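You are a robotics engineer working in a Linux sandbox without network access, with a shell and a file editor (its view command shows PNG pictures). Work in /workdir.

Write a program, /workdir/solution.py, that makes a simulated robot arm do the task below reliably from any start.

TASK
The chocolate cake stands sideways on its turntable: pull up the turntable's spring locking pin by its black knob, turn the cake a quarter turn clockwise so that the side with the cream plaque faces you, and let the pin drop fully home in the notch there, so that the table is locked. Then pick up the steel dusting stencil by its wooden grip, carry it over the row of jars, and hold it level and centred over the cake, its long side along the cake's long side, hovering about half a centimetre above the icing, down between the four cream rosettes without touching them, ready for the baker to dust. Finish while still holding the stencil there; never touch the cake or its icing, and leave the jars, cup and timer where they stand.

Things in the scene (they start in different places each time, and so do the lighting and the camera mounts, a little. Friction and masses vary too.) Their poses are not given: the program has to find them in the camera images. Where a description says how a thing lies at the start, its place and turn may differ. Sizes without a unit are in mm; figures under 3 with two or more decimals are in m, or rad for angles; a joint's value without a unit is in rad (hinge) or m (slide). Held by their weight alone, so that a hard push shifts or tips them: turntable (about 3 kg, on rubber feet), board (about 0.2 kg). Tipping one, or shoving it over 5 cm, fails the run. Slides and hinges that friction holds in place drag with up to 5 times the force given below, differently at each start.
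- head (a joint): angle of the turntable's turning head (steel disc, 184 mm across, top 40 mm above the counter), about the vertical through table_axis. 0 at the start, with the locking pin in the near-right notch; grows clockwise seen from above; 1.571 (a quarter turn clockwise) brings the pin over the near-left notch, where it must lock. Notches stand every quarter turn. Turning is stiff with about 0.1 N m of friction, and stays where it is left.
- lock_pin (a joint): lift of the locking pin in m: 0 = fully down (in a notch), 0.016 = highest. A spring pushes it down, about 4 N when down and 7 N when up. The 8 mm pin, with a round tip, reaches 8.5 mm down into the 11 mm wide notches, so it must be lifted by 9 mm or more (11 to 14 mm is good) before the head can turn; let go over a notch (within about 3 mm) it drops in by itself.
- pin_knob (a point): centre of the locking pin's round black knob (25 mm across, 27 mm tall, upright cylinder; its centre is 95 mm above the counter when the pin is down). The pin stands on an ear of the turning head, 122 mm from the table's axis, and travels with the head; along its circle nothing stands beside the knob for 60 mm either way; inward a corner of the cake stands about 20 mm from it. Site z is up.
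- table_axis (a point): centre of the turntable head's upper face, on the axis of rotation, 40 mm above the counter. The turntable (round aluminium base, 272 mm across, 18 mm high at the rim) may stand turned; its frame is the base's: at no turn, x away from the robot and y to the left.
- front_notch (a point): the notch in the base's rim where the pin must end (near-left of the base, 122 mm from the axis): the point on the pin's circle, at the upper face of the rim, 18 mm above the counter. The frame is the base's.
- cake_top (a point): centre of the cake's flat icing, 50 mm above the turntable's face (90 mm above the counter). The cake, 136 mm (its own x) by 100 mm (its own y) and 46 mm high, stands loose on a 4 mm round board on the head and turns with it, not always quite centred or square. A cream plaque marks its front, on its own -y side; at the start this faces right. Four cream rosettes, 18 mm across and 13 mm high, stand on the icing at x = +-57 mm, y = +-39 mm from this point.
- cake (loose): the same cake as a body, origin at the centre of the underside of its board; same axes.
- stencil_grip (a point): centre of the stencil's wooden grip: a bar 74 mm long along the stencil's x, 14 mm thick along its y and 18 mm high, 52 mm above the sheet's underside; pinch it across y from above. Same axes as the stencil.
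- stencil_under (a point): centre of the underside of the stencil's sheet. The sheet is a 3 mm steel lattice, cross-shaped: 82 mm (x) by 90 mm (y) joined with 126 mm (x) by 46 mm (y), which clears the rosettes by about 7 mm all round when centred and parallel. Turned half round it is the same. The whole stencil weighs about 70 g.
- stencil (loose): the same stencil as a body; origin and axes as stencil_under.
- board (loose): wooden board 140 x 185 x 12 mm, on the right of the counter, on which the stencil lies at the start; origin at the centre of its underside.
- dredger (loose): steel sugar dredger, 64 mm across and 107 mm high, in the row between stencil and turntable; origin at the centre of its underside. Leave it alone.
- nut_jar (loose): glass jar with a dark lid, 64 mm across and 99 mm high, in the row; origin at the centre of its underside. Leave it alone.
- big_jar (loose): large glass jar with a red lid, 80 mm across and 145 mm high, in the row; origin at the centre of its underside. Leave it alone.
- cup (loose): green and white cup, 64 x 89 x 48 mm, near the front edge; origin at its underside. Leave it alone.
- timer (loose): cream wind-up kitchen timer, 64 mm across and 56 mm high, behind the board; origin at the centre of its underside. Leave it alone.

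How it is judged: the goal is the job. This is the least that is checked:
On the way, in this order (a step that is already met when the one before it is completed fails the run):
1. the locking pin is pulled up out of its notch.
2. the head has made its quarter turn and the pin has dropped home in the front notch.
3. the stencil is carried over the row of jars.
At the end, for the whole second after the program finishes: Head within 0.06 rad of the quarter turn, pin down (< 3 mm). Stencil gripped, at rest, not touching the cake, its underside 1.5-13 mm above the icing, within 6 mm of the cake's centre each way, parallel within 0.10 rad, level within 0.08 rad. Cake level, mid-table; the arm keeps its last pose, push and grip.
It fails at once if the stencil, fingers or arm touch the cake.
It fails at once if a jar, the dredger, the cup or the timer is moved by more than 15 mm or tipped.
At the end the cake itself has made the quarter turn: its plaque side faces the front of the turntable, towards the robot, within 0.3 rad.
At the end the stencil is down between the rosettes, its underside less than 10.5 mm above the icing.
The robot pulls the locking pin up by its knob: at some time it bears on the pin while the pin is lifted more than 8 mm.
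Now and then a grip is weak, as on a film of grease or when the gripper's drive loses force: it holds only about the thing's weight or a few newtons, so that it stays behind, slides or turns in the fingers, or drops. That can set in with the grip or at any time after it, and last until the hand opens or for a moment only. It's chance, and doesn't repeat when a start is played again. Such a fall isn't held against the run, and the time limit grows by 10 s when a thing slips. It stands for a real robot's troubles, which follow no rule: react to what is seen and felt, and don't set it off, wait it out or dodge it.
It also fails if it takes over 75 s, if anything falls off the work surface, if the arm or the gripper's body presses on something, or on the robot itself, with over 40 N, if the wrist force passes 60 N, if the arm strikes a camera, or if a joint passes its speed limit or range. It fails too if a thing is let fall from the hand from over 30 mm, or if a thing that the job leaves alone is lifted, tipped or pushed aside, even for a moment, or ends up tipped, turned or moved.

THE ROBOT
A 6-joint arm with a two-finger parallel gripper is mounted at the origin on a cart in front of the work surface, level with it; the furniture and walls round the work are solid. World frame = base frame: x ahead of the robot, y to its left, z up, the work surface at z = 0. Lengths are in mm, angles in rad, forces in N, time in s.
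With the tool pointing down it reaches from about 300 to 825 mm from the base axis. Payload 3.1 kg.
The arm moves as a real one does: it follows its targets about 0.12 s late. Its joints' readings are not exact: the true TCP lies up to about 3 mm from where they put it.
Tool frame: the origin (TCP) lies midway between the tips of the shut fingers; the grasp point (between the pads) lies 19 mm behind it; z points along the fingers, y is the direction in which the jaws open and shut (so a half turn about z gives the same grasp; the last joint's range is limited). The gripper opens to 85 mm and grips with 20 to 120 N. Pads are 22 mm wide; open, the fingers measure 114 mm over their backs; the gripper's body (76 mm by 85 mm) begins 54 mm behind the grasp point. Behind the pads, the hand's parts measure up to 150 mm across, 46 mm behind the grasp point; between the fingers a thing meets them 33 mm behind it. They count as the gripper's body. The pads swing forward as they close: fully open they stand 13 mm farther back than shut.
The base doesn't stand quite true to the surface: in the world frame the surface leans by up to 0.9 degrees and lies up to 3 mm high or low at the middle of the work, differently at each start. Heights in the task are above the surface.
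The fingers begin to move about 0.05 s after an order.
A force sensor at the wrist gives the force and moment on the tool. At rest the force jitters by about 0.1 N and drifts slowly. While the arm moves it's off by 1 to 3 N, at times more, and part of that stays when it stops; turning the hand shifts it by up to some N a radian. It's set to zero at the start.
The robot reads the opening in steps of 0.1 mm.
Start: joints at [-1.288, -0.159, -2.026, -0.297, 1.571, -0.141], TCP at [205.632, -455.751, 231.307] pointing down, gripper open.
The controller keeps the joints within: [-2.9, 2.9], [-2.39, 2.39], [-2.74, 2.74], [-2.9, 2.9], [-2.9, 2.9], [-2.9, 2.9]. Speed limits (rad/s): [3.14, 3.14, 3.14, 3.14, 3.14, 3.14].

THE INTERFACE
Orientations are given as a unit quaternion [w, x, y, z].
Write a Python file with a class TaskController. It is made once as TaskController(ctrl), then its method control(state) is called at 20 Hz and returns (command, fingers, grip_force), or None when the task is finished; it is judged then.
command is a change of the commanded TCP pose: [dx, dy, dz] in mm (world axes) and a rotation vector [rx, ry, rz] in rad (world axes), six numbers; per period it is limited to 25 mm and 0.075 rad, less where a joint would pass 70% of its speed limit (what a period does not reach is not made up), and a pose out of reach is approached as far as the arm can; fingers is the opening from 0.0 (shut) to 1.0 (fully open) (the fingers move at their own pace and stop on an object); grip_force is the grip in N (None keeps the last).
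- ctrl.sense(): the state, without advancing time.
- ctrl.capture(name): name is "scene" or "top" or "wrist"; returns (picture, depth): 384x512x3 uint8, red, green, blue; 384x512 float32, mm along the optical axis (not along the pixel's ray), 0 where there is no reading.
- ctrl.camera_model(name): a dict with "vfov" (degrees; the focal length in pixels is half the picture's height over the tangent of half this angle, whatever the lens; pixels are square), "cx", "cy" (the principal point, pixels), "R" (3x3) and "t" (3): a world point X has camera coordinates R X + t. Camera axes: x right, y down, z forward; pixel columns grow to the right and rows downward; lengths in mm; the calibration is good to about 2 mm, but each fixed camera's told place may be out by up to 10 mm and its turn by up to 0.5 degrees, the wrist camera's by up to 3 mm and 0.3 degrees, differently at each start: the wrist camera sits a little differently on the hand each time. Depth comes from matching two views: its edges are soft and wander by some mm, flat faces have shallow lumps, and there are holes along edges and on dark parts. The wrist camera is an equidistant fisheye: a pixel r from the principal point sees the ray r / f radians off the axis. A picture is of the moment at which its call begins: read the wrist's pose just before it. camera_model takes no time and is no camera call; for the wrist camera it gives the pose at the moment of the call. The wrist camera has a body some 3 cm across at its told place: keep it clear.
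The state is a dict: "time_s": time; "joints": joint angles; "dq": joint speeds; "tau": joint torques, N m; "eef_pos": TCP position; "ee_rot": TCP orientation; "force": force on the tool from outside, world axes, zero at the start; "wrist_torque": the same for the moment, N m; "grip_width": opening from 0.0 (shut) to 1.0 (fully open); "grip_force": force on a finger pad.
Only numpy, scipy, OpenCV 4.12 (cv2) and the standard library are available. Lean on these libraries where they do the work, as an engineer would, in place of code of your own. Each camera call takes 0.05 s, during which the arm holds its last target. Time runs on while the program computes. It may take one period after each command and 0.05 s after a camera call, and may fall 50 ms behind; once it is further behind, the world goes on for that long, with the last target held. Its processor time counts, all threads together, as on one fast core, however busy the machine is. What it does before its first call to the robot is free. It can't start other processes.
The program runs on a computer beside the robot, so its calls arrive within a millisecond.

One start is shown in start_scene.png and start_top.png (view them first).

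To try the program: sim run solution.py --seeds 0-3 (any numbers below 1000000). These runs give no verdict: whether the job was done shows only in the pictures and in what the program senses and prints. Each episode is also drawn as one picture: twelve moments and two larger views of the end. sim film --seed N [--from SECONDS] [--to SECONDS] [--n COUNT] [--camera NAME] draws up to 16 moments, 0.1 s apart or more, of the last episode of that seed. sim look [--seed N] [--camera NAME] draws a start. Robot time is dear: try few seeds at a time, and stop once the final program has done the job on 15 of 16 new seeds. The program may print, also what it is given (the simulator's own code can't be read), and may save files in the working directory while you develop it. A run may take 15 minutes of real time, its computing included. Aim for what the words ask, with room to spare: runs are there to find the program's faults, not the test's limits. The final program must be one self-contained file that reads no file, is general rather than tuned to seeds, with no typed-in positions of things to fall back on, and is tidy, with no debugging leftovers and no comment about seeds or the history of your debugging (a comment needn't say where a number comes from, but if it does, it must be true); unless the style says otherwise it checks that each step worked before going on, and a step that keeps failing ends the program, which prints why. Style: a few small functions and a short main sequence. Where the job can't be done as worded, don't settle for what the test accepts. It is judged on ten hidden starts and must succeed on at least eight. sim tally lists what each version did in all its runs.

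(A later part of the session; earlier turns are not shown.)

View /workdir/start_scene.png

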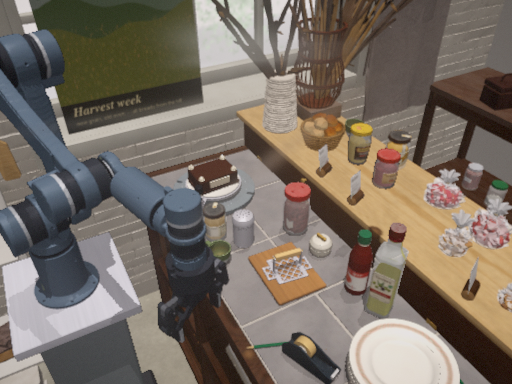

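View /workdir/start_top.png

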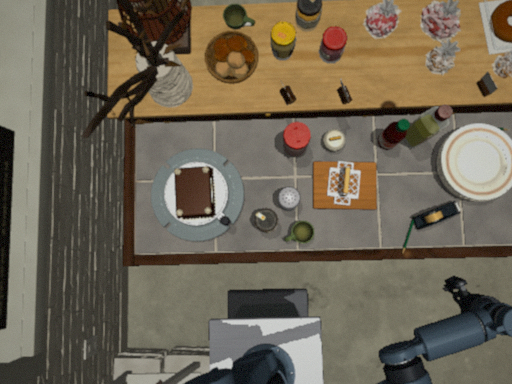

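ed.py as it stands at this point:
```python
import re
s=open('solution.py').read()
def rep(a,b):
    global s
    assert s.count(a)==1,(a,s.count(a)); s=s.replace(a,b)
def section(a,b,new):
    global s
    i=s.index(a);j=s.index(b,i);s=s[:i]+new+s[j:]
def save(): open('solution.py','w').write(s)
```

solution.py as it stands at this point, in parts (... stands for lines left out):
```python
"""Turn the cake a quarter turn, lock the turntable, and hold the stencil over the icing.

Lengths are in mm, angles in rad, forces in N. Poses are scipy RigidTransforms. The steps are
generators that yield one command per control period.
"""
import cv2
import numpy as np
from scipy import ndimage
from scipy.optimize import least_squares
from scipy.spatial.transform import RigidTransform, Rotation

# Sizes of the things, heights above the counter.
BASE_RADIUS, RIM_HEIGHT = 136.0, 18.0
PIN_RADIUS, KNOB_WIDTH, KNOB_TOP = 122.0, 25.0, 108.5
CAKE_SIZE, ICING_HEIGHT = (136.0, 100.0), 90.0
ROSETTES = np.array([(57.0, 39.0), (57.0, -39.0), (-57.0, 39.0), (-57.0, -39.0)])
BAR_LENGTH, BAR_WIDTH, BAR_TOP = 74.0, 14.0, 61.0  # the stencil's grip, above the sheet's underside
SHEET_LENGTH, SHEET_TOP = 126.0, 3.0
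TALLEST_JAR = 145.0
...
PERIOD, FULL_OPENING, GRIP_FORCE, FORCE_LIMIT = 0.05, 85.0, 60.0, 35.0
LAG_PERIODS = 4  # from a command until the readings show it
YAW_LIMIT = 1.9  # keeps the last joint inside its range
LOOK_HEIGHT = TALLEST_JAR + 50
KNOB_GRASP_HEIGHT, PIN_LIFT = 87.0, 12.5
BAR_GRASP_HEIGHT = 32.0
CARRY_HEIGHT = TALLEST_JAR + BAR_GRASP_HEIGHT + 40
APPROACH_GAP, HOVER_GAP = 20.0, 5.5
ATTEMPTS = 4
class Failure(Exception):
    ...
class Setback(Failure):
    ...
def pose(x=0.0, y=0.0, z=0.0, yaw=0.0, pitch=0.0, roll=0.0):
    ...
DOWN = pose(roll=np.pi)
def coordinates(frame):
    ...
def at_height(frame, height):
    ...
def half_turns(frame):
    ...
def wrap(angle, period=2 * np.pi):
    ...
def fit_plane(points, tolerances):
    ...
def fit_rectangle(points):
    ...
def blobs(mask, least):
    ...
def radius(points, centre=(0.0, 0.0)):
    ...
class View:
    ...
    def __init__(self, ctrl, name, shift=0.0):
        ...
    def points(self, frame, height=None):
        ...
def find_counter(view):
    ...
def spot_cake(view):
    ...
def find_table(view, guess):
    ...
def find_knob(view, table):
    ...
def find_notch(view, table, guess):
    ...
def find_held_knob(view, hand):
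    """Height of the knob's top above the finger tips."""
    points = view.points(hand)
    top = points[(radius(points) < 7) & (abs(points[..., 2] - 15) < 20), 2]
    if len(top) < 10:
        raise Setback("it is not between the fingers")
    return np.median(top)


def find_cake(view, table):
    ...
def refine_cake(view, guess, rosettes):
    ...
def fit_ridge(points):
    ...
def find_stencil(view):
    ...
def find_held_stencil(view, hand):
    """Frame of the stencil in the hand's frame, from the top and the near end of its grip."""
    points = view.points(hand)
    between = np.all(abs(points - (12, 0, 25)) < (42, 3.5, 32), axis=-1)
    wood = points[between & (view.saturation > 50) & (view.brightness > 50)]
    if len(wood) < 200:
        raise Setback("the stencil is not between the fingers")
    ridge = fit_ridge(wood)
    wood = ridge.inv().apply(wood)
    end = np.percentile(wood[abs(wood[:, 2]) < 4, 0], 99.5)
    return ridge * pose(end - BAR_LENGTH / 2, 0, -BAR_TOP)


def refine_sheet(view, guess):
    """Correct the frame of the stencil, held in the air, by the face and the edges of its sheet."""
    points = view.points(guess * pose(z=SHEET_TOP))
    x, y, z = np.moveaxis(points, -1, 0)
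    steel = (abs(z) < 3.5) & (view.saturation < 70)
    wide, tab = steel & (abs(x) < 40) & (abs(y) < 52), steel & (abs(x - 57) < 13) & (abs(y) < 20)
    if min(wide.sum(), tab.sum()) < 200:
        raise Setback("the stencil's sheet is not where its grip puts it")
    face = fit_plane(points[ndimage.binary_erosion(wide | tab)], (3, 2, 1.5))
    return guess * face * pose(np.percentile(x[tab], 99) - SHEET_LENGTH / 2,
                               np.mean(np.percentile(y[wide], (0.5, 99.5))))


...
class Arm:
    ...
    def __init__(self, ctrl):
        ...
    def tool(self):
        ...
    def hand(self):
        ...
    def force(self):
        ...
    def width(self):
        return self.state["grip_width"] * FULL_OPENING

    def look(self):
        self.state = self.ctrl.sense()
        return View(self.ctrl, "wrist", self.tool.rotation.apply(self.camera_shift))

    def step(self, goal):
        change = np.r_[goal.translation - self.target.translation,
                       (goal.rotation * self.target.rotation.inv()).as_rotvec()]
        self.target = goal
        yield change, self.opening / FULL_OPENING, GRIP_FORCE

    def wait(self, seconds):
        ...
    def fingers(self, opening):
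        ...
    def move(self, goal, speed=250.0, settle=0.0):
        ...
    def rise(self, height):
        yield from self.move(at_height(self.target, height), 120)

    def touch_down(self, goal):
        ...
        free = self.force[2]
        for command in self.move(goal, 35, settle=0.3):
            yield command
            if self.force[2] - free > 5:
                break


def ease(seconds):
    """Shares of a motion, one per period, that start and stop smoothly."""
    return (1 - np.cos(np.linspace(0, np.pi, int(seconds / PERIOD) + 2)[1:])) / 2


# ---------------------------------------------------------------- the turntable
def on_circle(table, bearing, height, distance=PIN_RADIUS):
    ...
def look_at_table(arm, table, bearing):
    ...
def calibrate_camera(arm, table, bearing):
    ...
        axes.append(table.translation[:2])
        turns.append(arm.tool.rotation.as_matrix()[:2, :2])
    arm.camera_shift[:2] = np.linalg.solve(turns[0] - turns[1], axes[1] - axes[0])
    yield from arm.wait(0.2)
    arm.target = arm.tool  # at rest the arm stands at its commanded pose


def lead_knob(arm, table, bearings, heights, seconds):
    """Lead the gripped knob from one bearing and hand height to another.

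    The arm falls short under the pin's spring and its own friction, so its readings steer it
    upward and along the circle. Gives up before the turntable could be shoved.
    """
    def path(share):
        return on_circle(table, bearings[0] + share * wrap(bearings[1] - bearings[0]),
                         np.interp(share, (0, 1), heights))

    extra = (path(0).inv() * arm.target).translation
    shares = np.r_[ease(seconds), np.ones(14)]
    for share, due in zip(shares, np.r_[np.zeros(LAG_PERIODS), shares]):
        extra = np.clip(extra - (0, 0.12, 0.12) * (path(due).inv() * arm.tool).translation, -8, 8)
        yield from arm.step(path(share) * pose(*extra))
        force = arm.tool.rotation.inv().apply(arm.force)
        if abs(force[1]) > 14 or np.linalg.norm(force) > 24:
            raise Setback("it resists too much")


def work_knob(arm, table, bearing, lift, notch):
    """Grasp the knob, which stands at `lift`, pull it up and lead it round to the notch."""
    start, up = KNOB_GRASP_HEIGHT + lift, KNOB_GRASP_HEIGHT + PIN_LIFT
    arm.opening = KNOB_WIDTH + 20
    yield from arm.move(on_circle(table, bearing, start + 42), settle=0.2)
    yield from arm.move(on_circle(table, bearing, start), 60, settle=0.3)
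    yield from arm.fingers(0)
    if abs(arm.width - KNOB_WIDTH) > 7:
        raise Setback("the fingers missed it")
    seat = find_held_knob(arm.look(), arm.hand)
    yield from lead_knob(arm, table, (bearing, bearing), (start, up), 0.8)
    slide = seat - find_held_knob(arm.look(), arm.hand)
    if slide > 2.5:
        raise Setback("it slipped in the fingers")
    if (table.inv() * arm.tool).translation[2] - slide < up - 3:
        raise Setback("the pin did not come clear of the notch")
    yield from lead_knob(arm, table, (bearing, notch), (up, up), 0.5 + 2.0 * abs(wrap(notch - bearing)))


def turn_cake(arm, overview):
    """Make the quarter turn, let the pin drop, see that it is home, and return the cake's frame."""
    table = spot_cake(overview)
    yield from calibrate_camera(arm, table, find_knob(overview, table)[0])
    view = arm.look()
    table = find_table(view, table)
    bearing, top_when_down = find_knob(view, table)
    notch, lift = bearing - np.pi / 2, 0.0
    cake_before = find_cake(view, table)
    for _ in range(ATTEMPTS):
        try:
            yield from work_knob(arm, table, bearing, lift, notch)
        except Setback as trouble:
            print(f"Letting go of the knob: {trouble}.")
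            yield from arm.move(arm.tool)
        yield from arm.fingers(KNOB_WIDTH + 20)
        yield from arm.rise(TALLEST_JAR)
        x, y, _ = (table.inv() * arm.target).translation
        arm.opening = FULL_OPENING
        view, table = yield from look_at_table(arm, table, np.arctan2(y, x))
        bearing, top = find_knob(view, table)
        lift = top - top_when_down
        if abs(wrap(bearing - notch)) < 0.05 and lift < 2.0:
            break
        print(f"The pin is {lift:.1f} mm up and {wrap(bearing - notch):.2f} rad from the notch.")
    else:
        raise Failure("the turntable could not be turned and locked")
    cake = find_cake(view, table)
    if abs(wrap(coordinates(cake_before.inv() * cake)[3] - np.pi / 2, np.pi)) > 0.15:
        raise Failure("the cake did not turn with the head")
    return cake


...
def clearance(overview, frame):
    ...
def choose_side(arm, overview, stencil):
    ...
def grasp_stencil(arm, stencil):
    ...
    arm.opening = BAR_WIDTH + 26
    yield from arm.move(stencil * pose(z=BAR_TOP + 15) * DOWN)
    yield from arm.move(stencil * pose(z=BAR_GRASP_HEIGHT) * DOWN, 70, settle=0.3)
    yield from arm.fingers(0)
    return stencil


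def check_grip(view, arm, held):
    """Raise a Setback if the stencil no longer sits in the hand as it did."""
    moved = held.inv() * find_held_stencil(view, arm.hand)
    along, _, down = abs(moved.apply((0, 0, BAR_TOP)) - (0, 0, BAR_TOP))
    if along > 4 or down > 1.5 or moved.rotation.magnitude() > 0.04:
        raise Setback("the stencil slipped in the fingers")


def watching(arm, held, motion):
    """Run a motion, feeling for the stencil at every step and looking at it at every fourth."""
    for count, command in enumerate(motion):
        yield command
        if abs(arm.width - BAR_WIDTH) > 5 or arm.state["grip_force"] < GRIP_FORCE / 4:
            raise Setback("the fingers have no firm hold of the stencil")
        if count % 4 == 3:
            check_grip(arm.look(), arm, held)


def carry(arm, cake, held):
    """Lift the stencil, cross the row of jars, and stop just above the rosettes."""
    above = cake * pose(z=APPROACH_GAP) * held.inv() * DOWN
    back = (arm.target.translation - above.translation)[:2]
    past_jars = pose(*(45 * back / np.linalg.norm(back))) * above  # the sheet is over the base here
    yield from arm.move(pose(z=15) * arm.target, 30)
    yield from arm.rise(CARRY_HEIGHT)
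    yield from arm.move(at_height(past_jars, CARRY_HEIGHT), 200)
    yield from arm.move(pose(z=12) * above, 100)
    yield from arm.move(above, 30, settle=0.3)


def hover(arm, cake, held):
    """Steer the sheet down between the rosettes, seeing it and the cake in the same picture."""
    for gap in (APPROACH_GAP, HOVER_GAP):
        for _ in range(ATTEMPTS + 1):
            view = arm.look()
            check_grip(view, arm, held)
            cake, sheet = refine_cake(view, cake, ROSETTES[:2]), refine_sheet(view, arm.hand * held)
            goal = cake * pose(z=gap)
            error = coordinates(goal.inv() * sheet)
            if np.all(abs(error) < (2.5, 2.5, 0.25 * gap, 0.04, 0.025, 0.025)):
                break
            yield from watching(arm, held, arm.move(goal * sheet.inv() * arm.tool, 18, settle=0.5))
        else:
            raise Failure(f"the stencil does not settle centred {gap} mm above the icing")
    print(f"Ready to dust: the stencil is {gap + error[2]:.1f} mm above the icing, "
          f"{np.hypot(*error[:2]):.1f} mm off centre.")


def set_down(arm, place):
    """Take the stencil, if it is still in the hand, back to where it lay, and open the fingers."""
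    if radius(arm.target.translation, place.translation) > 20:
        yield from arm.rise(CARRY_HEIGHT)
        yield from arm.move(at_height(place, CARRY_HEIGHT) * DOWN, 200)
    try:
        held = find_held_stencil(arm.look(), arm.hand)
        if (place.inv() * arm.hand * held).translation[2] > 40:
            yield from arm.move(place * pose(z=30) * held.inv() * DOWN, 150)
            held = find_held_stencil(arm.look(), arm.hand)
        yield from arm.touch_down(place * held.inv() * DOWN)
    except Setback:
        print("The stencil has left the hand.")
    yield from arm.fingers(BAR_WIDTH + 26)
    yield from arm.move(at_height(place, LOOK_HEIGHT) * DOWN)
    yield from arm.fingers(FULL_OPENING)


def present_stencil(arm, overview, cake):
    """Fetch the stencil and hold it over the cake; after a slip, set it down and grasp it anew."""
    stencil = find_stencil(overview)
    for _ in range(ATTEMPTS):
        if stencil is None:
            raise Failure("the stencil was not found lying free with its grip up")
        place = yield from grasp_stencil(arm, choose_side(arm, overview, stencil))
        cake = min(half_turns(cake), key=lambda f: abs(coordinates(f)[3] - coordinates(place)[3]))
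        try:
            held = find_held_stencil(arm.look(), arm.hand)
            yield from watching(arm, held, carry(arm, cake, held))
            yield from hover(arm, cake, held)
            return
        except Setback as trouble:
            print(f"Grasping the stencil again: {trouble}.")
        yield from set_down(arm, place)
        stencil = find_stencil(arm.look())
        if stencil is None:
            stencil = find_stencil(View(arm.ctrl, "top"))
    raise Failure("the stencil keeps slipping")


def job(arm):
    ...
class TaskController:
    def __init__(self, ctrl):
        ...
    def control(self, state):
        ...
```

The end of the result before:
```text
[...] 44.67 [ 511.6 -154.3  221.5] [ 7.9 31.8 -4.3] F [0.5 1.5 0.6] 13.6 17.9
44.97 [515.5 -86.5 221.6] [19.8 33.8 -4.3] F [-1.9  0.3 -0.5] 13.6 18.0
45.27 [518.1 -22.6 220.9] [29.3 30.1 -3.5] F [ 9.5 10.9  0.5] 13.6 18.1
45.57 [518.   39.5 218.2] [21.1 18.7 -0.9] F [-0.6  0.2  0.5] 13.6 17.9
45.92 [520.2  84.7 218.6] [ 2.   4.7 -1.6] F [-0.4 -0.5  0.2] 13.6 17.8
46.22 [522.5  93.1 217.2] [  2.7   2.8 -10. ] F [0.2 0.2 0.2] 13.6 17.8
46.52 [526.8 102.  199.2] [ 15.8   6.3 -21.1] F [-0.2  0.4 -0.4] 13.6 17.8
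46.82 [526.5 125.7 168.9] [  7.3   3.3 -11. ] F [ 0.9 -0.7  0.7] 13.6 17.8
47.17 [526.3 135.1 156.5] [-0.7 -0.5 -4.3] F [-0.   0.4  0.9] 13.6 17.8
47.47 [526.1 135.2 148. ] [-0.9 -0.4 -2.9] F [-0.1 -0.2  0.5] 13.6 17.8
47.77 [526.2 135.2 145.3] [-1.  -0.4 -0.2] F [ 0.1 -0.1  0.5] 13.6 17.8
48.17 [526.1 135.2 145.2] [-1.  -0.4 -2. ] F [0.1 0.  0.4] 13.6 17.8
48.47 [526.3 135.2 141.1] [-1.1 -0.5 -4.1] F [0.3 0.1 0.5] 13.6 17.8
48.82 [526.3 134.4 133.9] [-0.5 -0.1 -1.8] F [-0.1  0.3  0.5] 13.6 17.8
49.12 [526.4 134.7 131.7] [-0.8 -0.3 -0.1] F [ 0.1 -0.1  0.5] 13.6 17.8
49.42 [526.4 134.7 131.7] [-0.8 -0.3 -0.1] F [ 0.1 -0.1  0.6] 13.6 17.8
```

```bash
cd /workdir; cat > e6.py <<'E'
from ed import *
section('def lead_knob','def turn_cake','''def lead_knob(arm, table, bearings, heights, seconds):
    """Lead the gripped knob from one bearing and hand height to another.

    The arm falls short under the pin's spring, so its height is steered by its reading.
    """
    extra = (table.inv() * arm.target).translation[2] - heights[0]
    shares = np.r_[ease(seconds), np.ones(10)]
    for share, due in zip(shares, np.r_[np.zeros(LAG_PERIODS), shares]):
        sag = np.interp(due, (0, 1), heights) - (table.inv() * arm.tool).translation[2]
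        extra = np.clip(extra + 0.12 * sag, -4, 8)
        yield from arm.step(on_circle(table, np.interp(share, (0, 1), bearings),
                                      np.interp(share, (0, 1), heights) + extra))
        force = arm.tool.rotation.inv().apply(arm.force)
        if abs(force[1]) > 15 or np.linalg.norm(force) > 25:
            raise Setback("it resists too much")


def work_knob(arm, table, bearing, lift, notch):
    """Grasp the knob, which stands at `lift`, pull it up and lead it round to the notch."""
    start, up = KNOB_GRASP_HEIGHT + lift, KNOB_GRASP_HEIGHT + PIN_LIFT
    arm.opening = KNOB_WIDTH + 20
    yield from arm.move(on_circle(table, bearing, start + 42), settle=0.2)
    yield from arm.move(on_circle(table, bearing, start), 60, settle=0.3)
    free = arm.force[2]
    yield from arm.fingers(0)
    arm.feel(KNOB_WIDTH)
    seat = find_held_knob(arm.look(), arm.hand)

    def check_seat(view):
        if seat - find_held_knob(view, arm.hand) > 2:
            raise Setback("it slipped in the fingers")

    yield from lead_knob(arm, table, (bearing, bearing), (start, up), 0.8)
    check_seat(arm.look())
    if (table.inv() * arm.tool).translation[2] < up - 2.5:
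        raise Setback("the pin did not come clear of the notch")

    # A pin that slips back into its notch would drag the base round: leave it slowly, watching.
    clear = max(bearing - 0.12, notch + 0.15)
    yield from watching(arm, lead_knob(arm, table, (bearing, clear), (up, up), 0.8), KNOB_WIDTH, check_seat)
    pull = arm.force[2] - free
    for command in lead_knob(arm, table, (clear, notch), (up, up), 0.7 + 2.0 * (clear - notch)):
        yield command
        pull += 0.4 * (arm.force[2] - free - pull)
        if pull < 2.5:
            raise Setback("the spring no longer pulls on it")


''')
rep('''    notch, lift = bearing - np.pi / 2, 0.0
''','''    notch, lift = find_notch(view, table, bearing - np.pi / 2), 0.0
''')
rep('''        lift = top - top_when_down
        if abs(wrap(bearing - notch)) < 0.05 and lift < 2.0:''','''        notch = find_notch(view, table, notch)
        bearing, lift = notch + wrap(bearing - notch), top - top_when_down
        if abs(bearing - notch) < 0.04 and lift < 2.0:''')
rep("{wrap(bearing - notch):.2f}","{bearing - notch:.2f}")
section('def watching','def carry','')
rep('''def ease(seconds)''','''def watching(arm, motion, thickness, check):
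    """Run a motion, feeling for the held thing at every step and checking a picture at every fourth."""
    for count, command in enumerate(motion):
        yield command
        arm.feel(thickness)
        if count % 4 == 3:
            check(arm.look())


def ease(seconds)''')
rep('''    def step(self, goal):''','''    def feel(self, thickness):
        """Raise a Setback unless the fingers press firmly on a thing about that thick."""
        if abs(self.width - thickness) > 6 or self.state["grip_force"] < 0.6 * GRIP_FORCE:
            raise Setback("the fingers have no firm hold of it")

    def step(self, goal):''')
rep("def check_grip(view, arm, held)","def check_grip(arm, held, view)")
rep("            check_grip(view, arm, held)","            check_grip(arm, held, view)")
rep("yield from watching(arm, held, arm.move(goal * sheet.inv() * arm.tool, 18, settle=0.5))","yield from arm.move(goal * sheet.inv() * arm.tool, 18, settle=0.5)")
rep('''            yield from watching(arm, held, carry(arm, cake, held))
            yield from hover(arm, cake, held)
''','''            for motion in (carry, hover):
                yield from watching(arm, motion(arm, cake, held), BAR_WIDTH, partial(check_grip, arm, held))
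''')
rep("import cv2\n","from functools import partial\n\nimport cv2\n")
rep('"the stencil slipped in the fingers"','"it slipped in the fingers"')
rep('"the stencil is not between the fingers"','"it is not between the fingers"')
rep('''"the stencil's sheet is not''','''"its sheet is not''')
rep("translation[2] > 40:","translation[2] > 25:");rep("pose(z=30) * held.inv() * DOWN, 150)","pose(z=20) * held.inv() * DOWN, 120, settle=0.2)")
rep("at_height(self.target, height), 120)","at_height(self.target, height), 100)")
rep("at_height(past_jars, CARRY_HEIGHT), 200)","at_height(past_jars, CARRY_HEIGHT), 180)")
save()
E
python3 e6.py
(cat solution.py rec.txt; echo "FAULTS=[('knob',5.5,25.6,99),('bar',2.6,14.0,1)]"; cat inj.txt) > devA.py
(cat solution.py rec.txt; echo "FAULTS=[('knob',1.85,27,2),('bar',4.8,14.2,1)]"; cat inj.txt) > devB.py
sim run devA.py --seeds 15; sim run devB.py --seeds 12
```

```text
seed 15: ran (40.18 s, 0.18 s of it while the program computed)
  peaks (forces smoothed over 0.04 s; joint_speed as a share of its limit): {'wrist_N': 14.93, 'joint_speed': 0.44}
  printed:
      [12.02] SETBACK the spring no longer pulls on it
    []
    Letting go of the knob: the spring no longer pulls on it.
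    The pin is 7.5 mm up and 1.47 rad from the notch.
      [20.12] SETBACK the spring no longer pulls on it
    []
    Letting go of the knob: the spring no longer pulls on it.
    The pin is 7.4 mm up and 1.37 rad from the notch.
      [28.22] SETBACK the spring no longer pulls on it
    []
    Letting go of the knob: the spring no longer pulls on it.
    The pin is 7.5 mm up and 1.28 rad from the notch.
      [36.32] SETBACK the spring no longer pulls on it
    []
    Letting go of the knob: the spring no longer pulls on it.
    The pin is 7.5 mm up and 1.18 rad from the notch.
    Stopped: the turntable could not be turned and locked.
      rec 5181 shift [0.515 2.794 0.   ] held ptp [0 0 0]
seed 15 drawn, picture: /workdir/pics/film_24_15.png
1 run
seed 12: ran (38.78 s, 0.12 s of it while the program computed)
  peaks (forces smoothed over 0.04 s; joint_speed as a share of its limit): {'wrist_N': 16.16, 'joint_speed': 0.43}
  printed:
      INJECT 10.4167 knob [443.45  130.809 103.758]
      [10.52] SETBACK the fingers have no firm hold of it
    []
    Letting go of the knob: the fingers have no firm hold of it.
    The pin is -0.1 mm up and 1.56 rad from the notch.
      [18.67] SETBACK the spring no longer pulls on it
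    []
    Letting go of the knob: the spring no longer pulls on it.
    The pin is 7.5 mm up and 1.43 rad from the notch.
      [26.77] SETBACK the spring no longer pulls on it
    []
    Letting go of the knob: the spring no longer pulls on it.
    The pin is 7.5 mm up and 1.33 rad from the notch.
      [34.92] SETBACK the spring no longer pulls on it
    []
    Letting go of the knob: the spring no longer pulls on it.
    The pin is 7.5 mm up and 1.22 rad from the notch.
    Stopped: the turntable could not be turned and locked.
      rec 32636 shift [-0.918  0.61   0.   ] held ptp [0 0 0]
seed 12 drawn, picture: /workdir/pics/film_25_12.png
1 run
```

```bash
cd /workdir; sed -i 's/pull = arm.force\[2\] - free/pull = free - arm.force[2]/; s/(arm.force\[2\] - free - pull)/(free - arm.force[2] - pull)/' solution.py
(cat solution.py rec.txt; echo "FAULTS=[('knob',5.5,25.6,99),('bar',2.6,14.0,1)]"; cat inj.txt) > devA.py
(cat solution.py rec.txt; echo "FAULTS=[('knob',1.85,27,2),('bar',4.8,14.2,1)]"; cat inj.txt) > devB.py
sim run devA.py --seeds 15; sim run devB.py --seeds 12
```

```text
seed 15: ran (52.42 s, 0.52 s of it while the program computed)
  peaks (forces smoothed over 0.04 s; joint_speed as a share of its limit): {'wrist_N': 15.08, 'joint_speed': 0.48}
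  printed:
      INJECT 14.1083 knob [439.109 243.023 102.208]
      [14.41] SETBACK the spring no longer pulls on it
    []
    Letting go of the knob: the spring no longer pulls on it.
    The pin is 7.4 mm up and 0.40 rad from the notch.
      [26.4] find_stencil [ 474.151 -299.435    3.443   -0.074    0.001    0.015]
      [29.2] find_stencil [ 477.962 -306.582    8.016    0.011    0.001    0.008]
      INJECT 33.8583 bar [ 477.08  -306.452  180.543]
      [34.01] SETBACK the fingers have no firm hold of it
    [[  32.858    0.456   29.741    0.006  477.265 -306.605   71.296]
     [  33.108    0.462   29.745    0.007  477.23  -306.629   94.055]
     [  33.358    0.391   29.744    0.006  477.098 -306.512  122.403]
     [  33.608    0.454   29.769    0.007  477.071 -306.467  152.731]
     [  33.858    0.478   29.762    0.006  477.08  -306.452  180.543]]
    Grasping the stencil again: the fingers have no firm hold of it.
      [38.4] find_stencil [ 477.992 -308.752    8.013    0.008    0.001    0.007]
      [39.0] find_stencil [ 477.21  -308.798    8.09    -0.004    0.001    0.007]
    Ready to dust: the stencil is 5.2 mm above the icing, 0.5 mm off centre.
      rec 5181 shift [0.536 2.717 0.   ] held ptp [0.455 0.144 0.007]
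seed 15 drawn, picture: /workdir/pics/film_26_15.png
1 run
seed 12: ran (39.36 s, 0.21 s of it while the program computed)
  peaks (forces smoothed over 0.04 s; joint_speed as a share of its limit): {'wrist_N': 16.16, 'joint_speed': 0.5}
  printed:
      INJECT 10.4417 knob [443.447 130.811 103.758]
      [10.54] SETBACK the fingers have no firm hold of it
    []
    Letting go of the knob: the fingers have no firm hold of it.
    The pin is -0.0 mm up and 1.56 rad from the notch.
      [24.9] find_stencil [ 477.488 -308.584    4.113    0.156   -0.012   -0.005]
      [27.7] find_stencil [ 483.488 -313.097   19.295    0.205   -0.007   -0.013]
      INJECT 34.4583 bar [510.397 -74.607 217.461]
      [34.61] SETBACK the fingers have no firm hold of it
    [[  33.508   -0.192   28.536    0.007  488.883 -255.277  216.465]
     [  33.758   -0.392   28.511    0.007  492.898 -216.959  216.745]
     [  34.008   -0.167   28.473    0.006  498.442 -170.178  216.978]
     [  34.258   -0.365   28.545    0.01   505.29  -116.47   217.196]
     [  34.508   -0.237   28.531    0.009  512.006  -60.679  217.273]]
    Grasping the stencil again: the fingers have no firm hold of it.
      [36.36] SETBACK it is not between the fingers
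    [[  33.508   -0.192   28.536    0.007  488.883 -255.277  216.465]
     [  33.758   -0.392   28.511    0.007  492.898 -216.959  216.745]
     [  34.008   -0.167   28.473    0.006  498.442 -170.178  216.978]
     [  34.258   -0.365   28.545    0.01   505.29  -116.47   217.196]
     [  34.508   -0.237   28.531    0.009  512.006  -60.679  217.273]]
    The stencil has left the hand.
      [38.0] find_stencil None
      [38.0] find_stencil None
    Stopped: the stencil was not found lying free with its grip up.
      rec 32636 shift [-0.918  0.61   0.   ] held ptp [0.414 0.133 0.008]
seed 12 drawn, picture: /workdir/pics/film_27_12.png
1 run
```

View /workdir/pics/film_27_12.png

```bash
cd /workdir; cat solution.py
```

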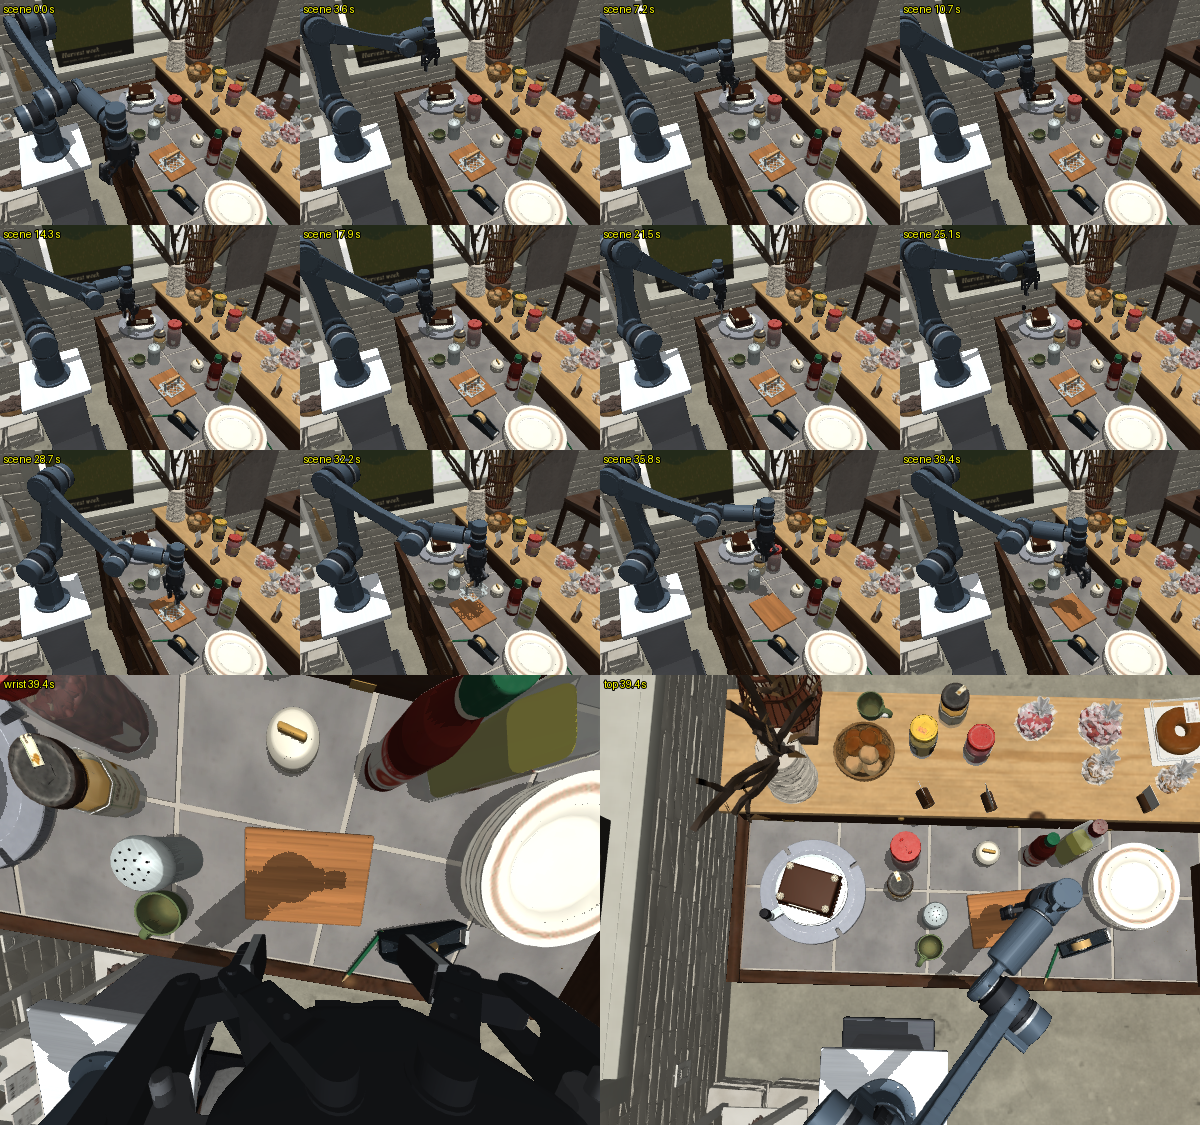

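```text
"""Turn the cake a quarter turn, lock the turntable, and hold the stencil over the icing.

Lengths are in mm, angles in rad, forces in N. Poses are scipy RigidTransforms. The steps are
generators that yield one command per control period.
"""
from functools import partial

import cv2
import numpy as np
from scipy import ndimage
from scipy.optimize import least_squares
from scipy.spatial.transform import RigidTransform, Rotation

# Sizes of the things, heights above the counter.
BASE_RADIUS, RIM_HEIGHT = 136.0, 18.0
PIN_RADIUS, KNOB_WIDTH, KNOB_TOP = 122.0, 25.0, 108.5
CAKE_SIZE, ICING_HEIGHT = (136.0, 100.0), 90.0
ROSETTES = np.array([(57.0, 39.0), (57.0, -39.0), (-57.0, 39.0), (-57.0, -39.0)])
BAR_LENGTH, BAR_WIDTH, BAR_TOP = 74.0, 14.0, 61.0  # the stencil's grip, above the sheet's underside
SHEET_LENGTH, SHEET_TOP = 126.0, 3.0
TALLEST_JAR = 145.0

# The robot, and how it is used.
PERIOD, FULL_OPENING, GRIP_FORCE, FORCE_LIMIT = 0.05, 85.0, 60.0, 35.0
LAG_PERIODS = 4  # from a command until the readings show it
YAW_LIMIT = 1.9  # keeps the last joint inside its range
LOOK_HEIGHT = TALLEST_JAR + 50
KNOB_GRASP_HEIGHT, PIN_LIFT = 87.0, 12.5
BAR_GRASP_HEIGHT = 32.0
CARRY_HEIGHT = TALLEST_JAR + BAR_GRASP_HEIGHT + 40
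APPROACH_GAP, HOVER_GAP = 20.0, 5.5
ATTEMPTS = 4


class Failure(Exception):
    """The job cannot go on; the message says why."""


class Setback(Failure):
    """A grasp went wrong in a way that a new grasp can mend."""


# ---------------------------------------------------------------- geometry

def pose(x=0.0, y=0.0, z=0.0, yaw=0.0, pitch=0.0, roll=0.0):
    return RigidTransform.from_components([x, y, z], Rotation.from_euler("ZYX", [yaw, pitch, roll]))


DOWN = pose(roll=np.pi)


def coordinates(frame):
    """The inverse of pose()."""
    return np.r_[frame.translation, frame.rotation.as_euler("ZYX")]


def at_height(frame, height):
    return pose(z=height - frame.translation[2]) * frame


def half_turns(frame):
    """Those of the frame and its half-turned twin that the last joint can reach."""
    return [f for f in (frame, frame * pose(yaw=np.pi)) if abs(coordinates(f)[3]) < YAW_LIMIT]


def wrap(angle, period=2 * np.pi):
    return (angle + period / 2) % period - period / 2


def fit_plane(points, tolerances):
    """Frame on the dominant, roughly level plane of the points, above the origin."""
    if len(points) < 30:
        raise Failure("too few depth readings on a surface that should be in view")
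    design = np.c_[points[:, :2], np.ones(len(points))]
    plane = np.array([0.0, 0.0, np.median(points[:, 2])])
    for tolerance in tolerances:
        near = abs(design @ plane - points[:, 2]) < tolerance
        plane = np.linalg.lstsq(design[near], points[near, 2], rcond=None)[0]
    return pose(z=plane[2], pitch=-np.arctan(plane[0]), roll=np.arctan(plane[1]))


def fit_rectangle(points):
    """Centre, (length, width) and direction of the long side of the points seen from above."""
    centre, (a, b), degrees = cv2.minAreaRect(points[:, :2].astype(np.float32))
    yaw = wrap(np.radians(degrees + (90 if a < b else 0)), np.pi)
    return np.array(centre), np.array([max(a, b), min(a, b)]), yaw


def blobs(mask, least):
    """Masks of the connected regions of at least that many pixels, the largest first."""
    labels, _ = ndimage.label(mask)
    counts = np.bincount(labels.ravel())
    return [labels == i for i in np.argsort(-counts) if i and counts[i] >= least]


def radius(points, centre=(0.0, 0.0)):
    return np.hypot(points[..., 0] - centre[0], points[..., 1] - centre[1])


# ---------------------------------------------------------------- seeing

class View:
    """One picture with its depth. `shift` corrects the camera's told place."""

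    def __init__(self, ctrl, name, shift=0.0):
        model = ctrl.camera_model(name)
        picture, depth = ctrl.capture(name)
        rows, columns = np.indices(depth.shape)
        focal = depth.shape[0] / 2 / np.tan(np.radians(model["vfov"]) / 2)
        rays = np.dstack([columns - model["cx"], rows - model["cy"]]) / focal
        if name == "wrist":
            off_axis = radius(rays)[..., None] + 1e-9
            rays *= np.tan(off_axis) / off_axis
        self.rays = np.dstack([rays, np.ones(depth.shape)])
        self.depth = np.where(depth > 0, depth, np.nan)
        turn = Rotation.from_matrix(model["R"]).inv()
        self.camera = RigidTransform.from_components(shift - turn.apply(np.array(model["t"])), turn)
        _, self.saturation, self.brightness = cv2.split(cv2.cvtColor(picture, cv2.COLOR_RGB2HSV))

    def points(self, frame, height=None):
        """Each pixel's point in `frame`: by depth (NaN at holes), or where its ray is at `height`."""
        camera = frame.inv() * self.camera
        rays = self.rays @ camera.rotation.as_matrix().T
        depth = self.depth if height is None else (height - camera.translation[2]) / rays[..., 2]
        return camera.translation + rays * depth[..., None]


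def find_counter(view):
    points = view.points(pose())[::3, ::3]
    return fit_plane(points[(abs(points[..., 2]) < 25) & (radius(points) > 300) & (radius(points) < 850)],
                     (10, 7, 5, 4, 4, 4))


def spot_cake(view):
    """Rough frame on the counter under the middle of the cake."""
    counter = find_counter(view)
    points = view.points(counter)
    for blob in blobs(ndimage.binary_opening(abs(points[..., 2] - ICING_HEIGHT) < 12), 500):
        centre, size, _ = fit_rectangle(points[blob])
        if np.all(abs(size - CAKE_SIZE) < 25):
            return counter * pose(*centre)
    raise Failure("the cake was not found")


def find_table(view, guess):
    """Frame on the counter under the turntable's axis, from the outline of its base."""
    points = view.points(guess)
    around = (abs(radius(points) - BASE_RADIUS - 60) < 40) & (abs(points[..., 2]) < 25)
    frame = guess * fit_plane(points[around][::4], (8, 5, 3, 2, 2))
    points = view.points(frame)
    base = (radius(points) < BASE_RADIUS + 35) & (points[..., 2] > RIM_HEIGHT / 2)
    base = ndimage.binary_fill_holes(ndimage.binary_closing(base))
    edge = base & ~ndimage.binary_erosion(base) & (points[..., 2] < RIM_HEIGHT + 2)
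    outline = view.points(frame, RIM_HEIGHT)[edge]
    centre = np.zeros(2)
    for scale in (8.0, 1.0):
        centre = least_squares(lambda c: radius(outline, c) - BASE_RADIUS, centre,
                               loss="cauchy", f_scale=scale).x
    if np.sum(abs(radius(outline, centre) - BASE_RADIUS) < 2) < 200:
        raise Failure("the turntable's base was not found")
    rim = (abs(radius(points, centre) - 118) < 12) & (abs(points[..., 2] - RIM_HEIGHT) < 6)
    return frame * pose(*centre, np.median(points[rim, 2]) - RIM_HEIGHT)


def find_knob(view, table):
    """Bearing of the knob from the table's axis, and the height of its top."""
    points = view.points(table)
    found = blobs((abs(radius(points) - PIN_RADIUS) < 20) & (abs(points[..., 2] - KNOB_TOP - 3) < 20)
                  & (view.brightness < 110), 10)
    if not found:
        raise Failure("the pin's knob was not found")
    knob = points[found[0]]
    top = np.percentile(knob[:, 2], 75)
    (x, y), _ = cv2.minEnclosingCircle(knob[knob[:, 2] > top - 4, :2].astype(np.float32))
    return np.arctan2(y, x), top


def find_notch(view, table, guess):
    """Bearing of the notch nearest the guessed bearing, from those notches that are in view."""
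    rim = view.points(table, RIM_HEIGHT)
    gaps = rim[(abs(radius(rim) - PIN_RADIUS - 3) < 5) & (view.points(table)[..., 2] < RIM_HEIGHT - 3)]
    phase = np.sum(np.exp(4j * np.arctan2(gaps[:, 1], gaps[:, 0])))
    if abs(phase) < 30:
        raise Failure("the turntable's notches were not found")
    return guess + wrap(np.angle(phase) / 4 - guess, np.pi / 2)


def find_held_knob(view, hand):
    """Height of the knob's top above the finger tips."""
    points = view.points(hand)
    top = points[(radius(points) < 7) & (abs(points[..., 2] - 15) < 20), 2]
    if len(top) < 10:
        raise Setback("it is not between the fingers")
    return np.median(top)


def find_cake(view, table):
    """Frame of the icing's centre, x along the long side, from its outline and the rosettes."""
    points = view.points(table)
    found = blobs((radius(points) < 100) & (abs(points[..., 2] - ICING_HEIGHT - 6) < 10), 2000)
    if not found:
        raise Failure("the cake was not found on the turntable")
    centre, _, yaw = fit_rectangle(points[found[0]])
    return refine_cake(view, table * pose(*centre, ICING_HEIGHT, yaw), ROSETTES)


def refine_cake(view, guess, rosettes):
    """Correct the cake's frame by the height of the icing and the places of those rosettes."""
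    points = view.points(guess)
    icing = ndimage.binary_erosion(np.all(abs(points) < (62, 42, 4.5), axis=-1), iterations=2)
    if icing.sum() < 50:
        raise Failure("the icing is not where it was expected")
    frame = guess * pose(z=np.median(points[icing, 2]))
    heights, flat = view.points(frame)[..., 2], view.points(frame, 3.0)
    cream = (view.saturation < 90) & (view.brightness > 60) & (abs(heights - 9) < 8)
    seen = []
    for place in rosettes:
        found = blobs(cream & (radius(flat, place) < 14), 100)
        if not found:
            raise Failure("a rosette is not where it was expected")
        seen.append(flat[ndimage.binary_fill_holes(found[0]), :2].mean(axis=0))
    seen, model = np.array(seen) @ (1, 1j), rosettes @ (1, 1j)
    yaw = np.angle(np.vdot(model - model.mean(), seen - seen.mean()))
    centre = seen.mean() - model.mean() * np.exp(1j * yaw)
    return frame * pose(centre.real, centre.imag, yaw=yaw)


def fit_ridge(points):
    """Frame whose x axis runs along the top of a bar that lies roughly along x."""
    side = near = points[:, ::2].astype(np.float32)
    for tolerance in (3, 1.5, 1, 1):
        run, rise, x, z = cv2.fitLine(near, cv2.DIST_L1, 0, 0.01, 0.001).ravel()
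        distance = abs((side - (x, z)) @ (-rise, run))
        near = side[distance <= max(tolerance, np.median(distance))]
    return pose(z=z - x * rise / run, pitch=-np.arctan(rise / run))


def find_stencil(view):
    """Level frame under the stencil's grip where it lies, or None if no such bar is in view."""
    counter = find_counter(view)
    points = view.points(counter)
    for blob in blobs(points[..., 2] > 48, 50):
        centre, size, yaw = fit_rectangle(points[blob])
        if (np.all(abs(size - (84, 16)) < (18, 10)) and np.percentile(points[blob, 2], 90) < 95
                and np.median(view.saturation[blob]) > 60):
            frame = pose(*centre, yaw=yaw)
            frame *= fit_ridge(frame.inv().apply(points[blob]))
            bar = frame.inv().apply(points[blob])
            top = frame.apply(bar[bar[:, 2] > -2])
            centre, _, yaw = fit_rectangle(top)
            return counter * pose(*centre, np.median(top[:, 2]) - BAR_TOP, yaw)
    return None


def find_held_stencil(view, hand):
    """Frame of the stencil in the hand's frame, from the top and the near end of its grip."""
    points = view.points(hand)
    between = np.all(abs(points - (12, 0, 25)) < (42, 3.5, 32), axis=-1)
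    wood = points[between & (view.saturation > 50) & (view.brightness > 50)]
    if len(wood) < 200:
        raise Setback("it is not between the fingers")
    ridge = fit_ridge(wood)
    wood = ridge.inv().apply(wood)
    end = np.percentile(wood[abs(wood[:, 2]) < 4, 0], 99.5)
    return ridge * pose(end - BAR_LENGTH / 2, 0, -BAR_TOP)


def refine_sheet(view, guess):
    """Correct the frame of the stencil, held in the air, by the face and the edges of its sheet."""
    points = view.points(guess * pose(z=SHEET_TOP))
    x, y, z = np.moveaxis(points, -1, 0)
    steel = (abs(z) < 3.5) & (view.saturation < 70)
    wide, tab = steel & (abs(x) < 40) & (abs(y) < 52), steel & (abs(x - 57) < 13) & (abs(y) < 20)
    if min(wide.sum(), tab.sum()) < 200:
        raise Setback("its sheet is not where its grip puts it")
    face = fit_plane(points[ndimage.binary_erosion(wide | tab)], (3, 2, 1.5))
    return guess * face * pose(np.percentile(x[tab], 99) - SHEET_LENGTH / 2,
                               np.mean(np.percentile(y[wide], (0.5, 99.5))))


# ---------------------------------------------------------------- moving

class Arm:
    """Keeps the commanded pose and turns motions into commands."""

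    def __init__(self, ctrl):
        self.ctrl = ctrl
        self.state = ctrl.sense()
        self.target = self.tool
        self.opening = FULL_OPENING
        self.camera_shift = np.zeros(3)  # the wrist camera's mounting error, tool axes

    @property
    def tool(self):
        turn = Rotation.from_quat(self.state["ee_rot"], scalar_first=True)
        return RigidTransform.from_components(self.state["eef_pos"], turn)

    @property
    def hand(self):
        """The tool's frame with z up."""
        return self.tool * DOWN

    @property
    def force(self):
        return np.array(self.state["force"])

    @property
    def width(self):
        return self.state["grip_width"] * FULL_OPENING

    def look(self):
        self.state = self.ctrl.sense()
        return View(self.ctrl, "wrist", self.tool.rotation.apply(self.camera_shift))

    def feel(self, thickness):
        """Raise a Setback unless the fingers press firmly on a thing about that thick."""
        if abs(self.width - thickness) > 6 or self.state["grip_force"] < 0.6 * GRIP_FORCE:
            raise Setback("the fingers have no firm hold of it")

    def step(self, goal):
        change = np.r_[goal.translation - self.target.translation,
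                       (goal.rotation * self.target.rotation.inv()).as_rotvec()]
        self.target = goal
        yield change, self.opening / FULL_OPENING, GRIP_FORCE

    def wait(self, seconds):
        for _ in range(round(seconds / PERIOD)):
            yield from self.step(self.target)

    def fingers(self, opening):
        self.opening = opening
        yield from self.wait(0.6)

    def move(self, goal, speed=250.0, settle=0.0):
        """Straight line at that mean speed. The yaw never crosses pi, where the last joint ends."""
        start, end = coordinates(self.target * DOWN), coordinates(goal * DOWN)
        distance, turn = np.linalg.norm((end - start)[:3]), np.linalg.norm((end - start)[3:])
        for share in ease(max(distance / speed, np.sqrt(distance) / 14, turn / 0.8, 0.2)):
            yield from self.step(pose(*(start + share * (end - start))) * DOWN)
            if np.linalg.norm(self.force) > FORCE_LIMIT:
                raise Failure("the hand met something on its way")
        yield from self.wait(settle)

    def rise(self, height):
        yield from self.move(at_height(self.target, height), 100)

    def touch_down(self, goal):
        """Move down to the goal, but stop where something bears the load."""
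        free = self.force[2]
        for command in self.move(goal, 35, settle=0.3):
            yield command
            if self.force[2] - free > 5:
                break


def watching(arm, motion, thickness, check):
    """Run a motion, feeling for the held thing at every step and checking a picture at every fourth."""
    for count, command in enumerate(motion):
        yield command
        arm.feel(thickness)
        if count % 4 == 3:
            check(arm.look())


def ease(seconds):
    """Shares of a motion, one per period, that start and stop smoothly."""
    return (1 - np.cos(np.linspace(0, np.pi, int(seconds / PERIOD) + 2)[1:])) / 2


# ---------------------------------------------------------------- the turntable

def on_circle(table, bearing, height, distance=PIN_RADIUS):
    """Tool pose with the jaws along the pin's circle and the camera on the side of the axis."""
    return table * pose(yaw=bearing) * pose(distance, 0, height, np.pi) * DOWN


def look_at_table(arm, table, bearing):
    yield from arm.move(on_circle(table, bearing, LOOK_HEIGHT, 60), settle=0.4)
    view = arm.look()
    return view, find_table(view, table)


def calibrate_camera(arm, table, bearing):
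    """Find the wrist camera's sideways mounting error by seeing the table's axis from two sides."""
    axes, turns = [], []
    for side in (bearing - np.pi / 2, bearing):
        _, table = yield from look_at_table(arm, table, side)
        axes.append(table.translation[:2])
        turns.append(arm.tool.rotation.as_matrix()[:2, :2])
    arm.camera_shift[:2] = np.linalg.solve(turns[0] - turns[1], axes[1] - axes[0])
    yield from arm.wait(0.2)
    arm.target = arm.tool  # at rest the arm stands at its commanded pose


def lead_knob(arm, table, bearings, heights, seconds):
    """Lead the gripped knob from one bearing and hand height to another.

    The arm falls short under the pin's spring, so its height is steered by its reading.
    """
    extra = (table.inv() * arm.target).translation[2] - heights[0]
    shares = np.r_[ease(seconds), np.ones(10)]
    for share, due in zip(shares, np.r_[np.zeros(LAG_PERIODS), shares]):
        sag = np.interp(due, (0, 1), heights) - (table.inv() * arm.tool).translation[2]
        extra = np.clip(extra + 0.12 * sag, -4, 8)
        yield from arm.step(on_circle(table, np.interp(share, (0, 1), bearings),
                                      np.interp(share, (0, 1), heights) + extra))
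        force = arm.tool.rotation.inv().apply(arm.force)
        if abs(force[1]) > 15 or np.linalg.norm(force) > 25:
            raise Setback("it resists too much")


def work_knob(arm, table, bearing, lift, notch):
    """Grasp the knob, which stands at `lift`, pull it up and lead it round to the notch."""
    start, up = KNOB_GRASP_HEIGHT + lift, KNOB_GRASP_HEIGHT + PIN_LIFT
    arm.opening = KNOB_WIDTH + 20
    yield from arm.move(on_circle(table, bearing, start + 42), settle=0.2)
    yield from arm.move(on_circle(table, bearing, start), 60, settle=0.3)
    free = arm.force[2]
    yield from arm.fingers(0)
    arm.feel(KNOB_WIDTH)
    seat = find_held_knob(arm.look(), arm.hand)

    def check_seat(view):
        if seat - find_held_knob(view, arm.hand) > 2:
            raise Setback("it slipped in the fingers")

    yield from lead_knob(arm, table, (bearing, bearing), (start, up), 0.8)
    check_seat(arm.look())
    if (table.inv() * arm.tool).translation[2] < up - 2.5:
        raise Setback("the pin did not come clear of the notch")

    # A pin that slips back into its notch would drag the base round: leave it slowly, watching.
    clear = max(bearing - 0.12, notch + 0.15)
    yield from watching(arm, lead_knob(arm, table, (bearing, clear), (up, up), 0.8), KNOB_WIDTH, check_seat)
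    pull = free - arm.force[2]
    for command in lead_knob(arm, table, (clear, notch), (up, up), 0.7 + 2.0 * (clear - notch)):
        yield command
        pull += 0.4 * (free - arm.force[2] - pull)
        if pull < 2.5:
            raise Setback("the spring no longer pulls on it")


def turn_cake(arm, overview):
    """Make the quarter turn, let the pin drop, see that it is home, and return the cake's frame."""
    table = spot_cake(overview)
    yield from calibrate_camera(arm, table, find_knob(overview, table)[0])
    view = arm.look()
    table = find_table(view, table)
    bearing, top_when_down = find_knob(view, table)
    notch, lift = find_notch(view, table, bearing - np.pi / 2), 0.0
    cake_before = find_cake(view, table)
    for _ in range(ATTEMPTS):
        try:
            yield from work_knob(arm, table, bearing, lift, notch)
        except Setback as trouble:
            print(f"Letting go of the knob: {trouble}.")
            yield from arm.move(arm.tool)
        yield from arm.fingers(KNOB_WIDTH + 20)
        yield from arm.rise(TALLEST_JAR)
        x, y, _ = (table.inv() * arm.target).translation
        arm.opening = FULL_OPENING
        view, table = yield from look_at_table(arm, table, np.arctan2(y, x))
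        bearing, top = find_knob(view, table)
        notch = find_notch(view, table, notch)
        bearing, lift = notch + wrap(bearing - notch), top - top_when_down
        if abs(bearing - notch) < 0.04 and lift < 2.0:
            break
        print(f"The pin is {lift:.1f} mm up and {bearing - notch:.2f} rad from the notch.")
    else:
        raise Failure("the turntable could not be turned and locked")
    cake = find_cake(view, table)
    if abs(wrap(coordinates(cake_before.inv() * cake)[3] - np.pi / 2, np.pi)) > 0.15:
        raise Failure("the cake did not turn with the head")
    return cake


# ---------------------------------------------------------------- the stencil

def clearance(overview, frame):
    """Distance to the nearest thing from a point that comes straight down to the frame's origin."""
    points = overview.points(frame)
    points[..., 2] = np.minimum(points[..., 2], 0)
    return np.nanmin(np.linalg.norm(points, axis=-1))


def choose_side(arm, overview, stencil):
    """The stencil's frame, half turned if that leaves the wrist camera more room."""
    if min(clearance(overview, stencil * pose(0, y, BAR_GRASP_HEIGHT + 100)) for y in (-30, 30)) < 38:
        raise Failure("there is no room for the hand above the stencil")
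    model = arm.ctrl.camera_model("wrist")
    camera = pose(z=BAR_GRASP_HEIGHT) * pose(*arm.hand.inv().apply(-np.transpose(model["R"]) @ model["t"]))
    return max(half_turns(stencil),
               key=lambda f: min(clearance(overview, f * camera), 60) - abs(coordinates(f)[3]))


def grasp_stencil(arm, stencil):
    """Look closely at the stencil and shut the fingers on its grip; return where it lay."""
    arm.opening = FULL_OPENING
    yield from arm.move(at_height(stencil, LOOK_HEIGHT) * DOWN, settle=0.3)
    seen = find_stencil(arm.look())
    if seen is None:
        raise Failure("the wrist camera does not find the stencil")
    stencil = min(seen, seen * pose(yaw=np.pi), key=lambda f: (stencil.inv() * f).rotation.magnitude())
    arm.opening = BAR_WIDTH + 26
    yield from arm.move(stencil * pose(z=BAR_TOP + 15) * DOWN)
    yield from arm.move(stencil * pose(z=BAR_GRASP_HEIGHT) * DOWN, 70, settle=0.3)
    yield from arm.fingers(0)
    return stencil


def check_grip(arm, held, view):
    """Raise a Setback if the stencil no longer sits in the hand as it did."""
    moved = held.inv() * find_held_stencil(view, arm.hand)
    along, _, down = abs(moved.apply((0, 0, BAR_TOP)) - (0, 0, BAR_TOP))
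    if along > 4 or down > 1.5 or moved.rotation.magnitude() > 0.04:
        raise Setback("it slipped in the fingers")


def carry(arm, cake, held):
    """Lift the stencil, cross the row of jars, and stop just above the rosettes."""
    above = cake * pose(z=APPROACH_GAP) * held.inv() * DOWN
    back = (arm.target.translation - above.translation)[:2]
    past_jars = pose(*(45 * back / np.linalg.norm(back))) * above  # the sheet is over the base here
    yield from arm.move(pose(z=15) * arm.target, 30)
    yield from arm.rise(CARRY_HEIGHT)
    yield from arm.move(at_height(past_jars, CARRY_HEIGHT), 180)
    yield from arm.move(pose(z=12) * above, 100)
    yield from arm.move(above, 30, settle=0.3)


def hover(arm, cake, held):
    """Steer the sheet down between the rosettes, seeing it and the cake in the same picture."""
    for gap in (APPROACH_GAP, HOVER_GAP):
        for _ in range(ATTEMPTS + 1):
            view = arm.look()
            check_grip(arm, held, view)
            cake, sheet = refine_cake(view, cake, ROSETTES[:2]), refine_sheet(view, arm.hand * held)
            goal = cake * pose(z=gap)
            error = coordinates(goal.inv() * sheet)
            if np.all(abs(error) < (2.5, 2.5, 0.25 * gap, 0.04, 0.025, 0.025)):
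                break
            yield from arm.move(goal * sheet.inv() * arm.tool, 18, settle=0.5)
        else:
            raise Failure(f"the stencil does not settle centred {gap} mm above the icing")
    print(f"Ready to dust: the stencil is {gap + error[2]:.1f} mm above the icing, "
          f"{np.hypot(*error[:2]):.1f} mm off centre.")


def set_down(arm, place):
    """Take the stencil, if it is still in the hand, back to where it lay, and open the fingers."""
    if radius(arm.target.translation, place.translation) > 20:
        yield from arm.rise(CARRY_HEIGHT)
        yield from arm.move(at_height(place, CARRY_HEIGHT) * DOWN, 200)
    try:
        held = find_held_stencil(arm.look(), arm.hand)
        if (place.inv() * arm.hand * held).translation[2] > 25:
            yield from arm.move(place * pose(z=20) * held.inv() * DOWN, 120, settle=0.2)
            held = find_held_stencil(arm.look(), arm.hand)
        yield from arm.touch_down(place * held.inv() * DOWN)
    except Setback:
        print("The stencil has left the hand.")
    yield from arm.fingers(BAR_WIDTH + 26)
    yield from arm.move(at_height(place, LOOK_HEIGHT) * DOWN)
    yield from arm.fingers(FULL_OPENING)


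def present_stencil(arm, overview, cake):
    """Fetch the stencil and hold it over the cake; after a slip, set it down and grasp it anew."""
    stencil = find_stencil(overview)
    for _ in range(ATTEMPTS):
        if stencil is None:
            raise Failure("the stencil was not found lying free with its grip up")
        place = yield from grasp_stencil(arm, choose_side(arm, overview, stencil))
        cake = min(half_turns(cake), key=lambda f: abs(coordinates(f)[3] - coordinates(place)[3]))
        try:
            held = find_held_stencil(arm.look(), arm.hand)
            for motion in (carry, hover):
                yield from watching(arm, motion(arm, cake, held), BAR_WIDTH, partial(check_grip, arm, held))
            return
        except Setback as trouble:
            print(f"Grasping the stencil again: {trouble}.")
        yield from set_down(arm, place)
        stencil = find_stencil(arm.look())
        if stencil is None:
            stencil = find_stencil(View(arm.ctrl, "top"))
    raise Failure("the stencil keeps slipping")


def job(arm):
    try:
        overview = View(arm.ctrl, "top")
        cake = yield from turn_cake(arm, overview)
        yield from present_stencil(arm, overview, cake)
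    except Failure as reason:
        print(f"Stopped: {reason}.")


class TaskController:
    def __init__(self, ctrl):
        self.arm = Arm(ctrl)
        self.commands = job(self.arm)

    def control(self, state):
        self.arm.state = state
        return next(self.commands, None)
```

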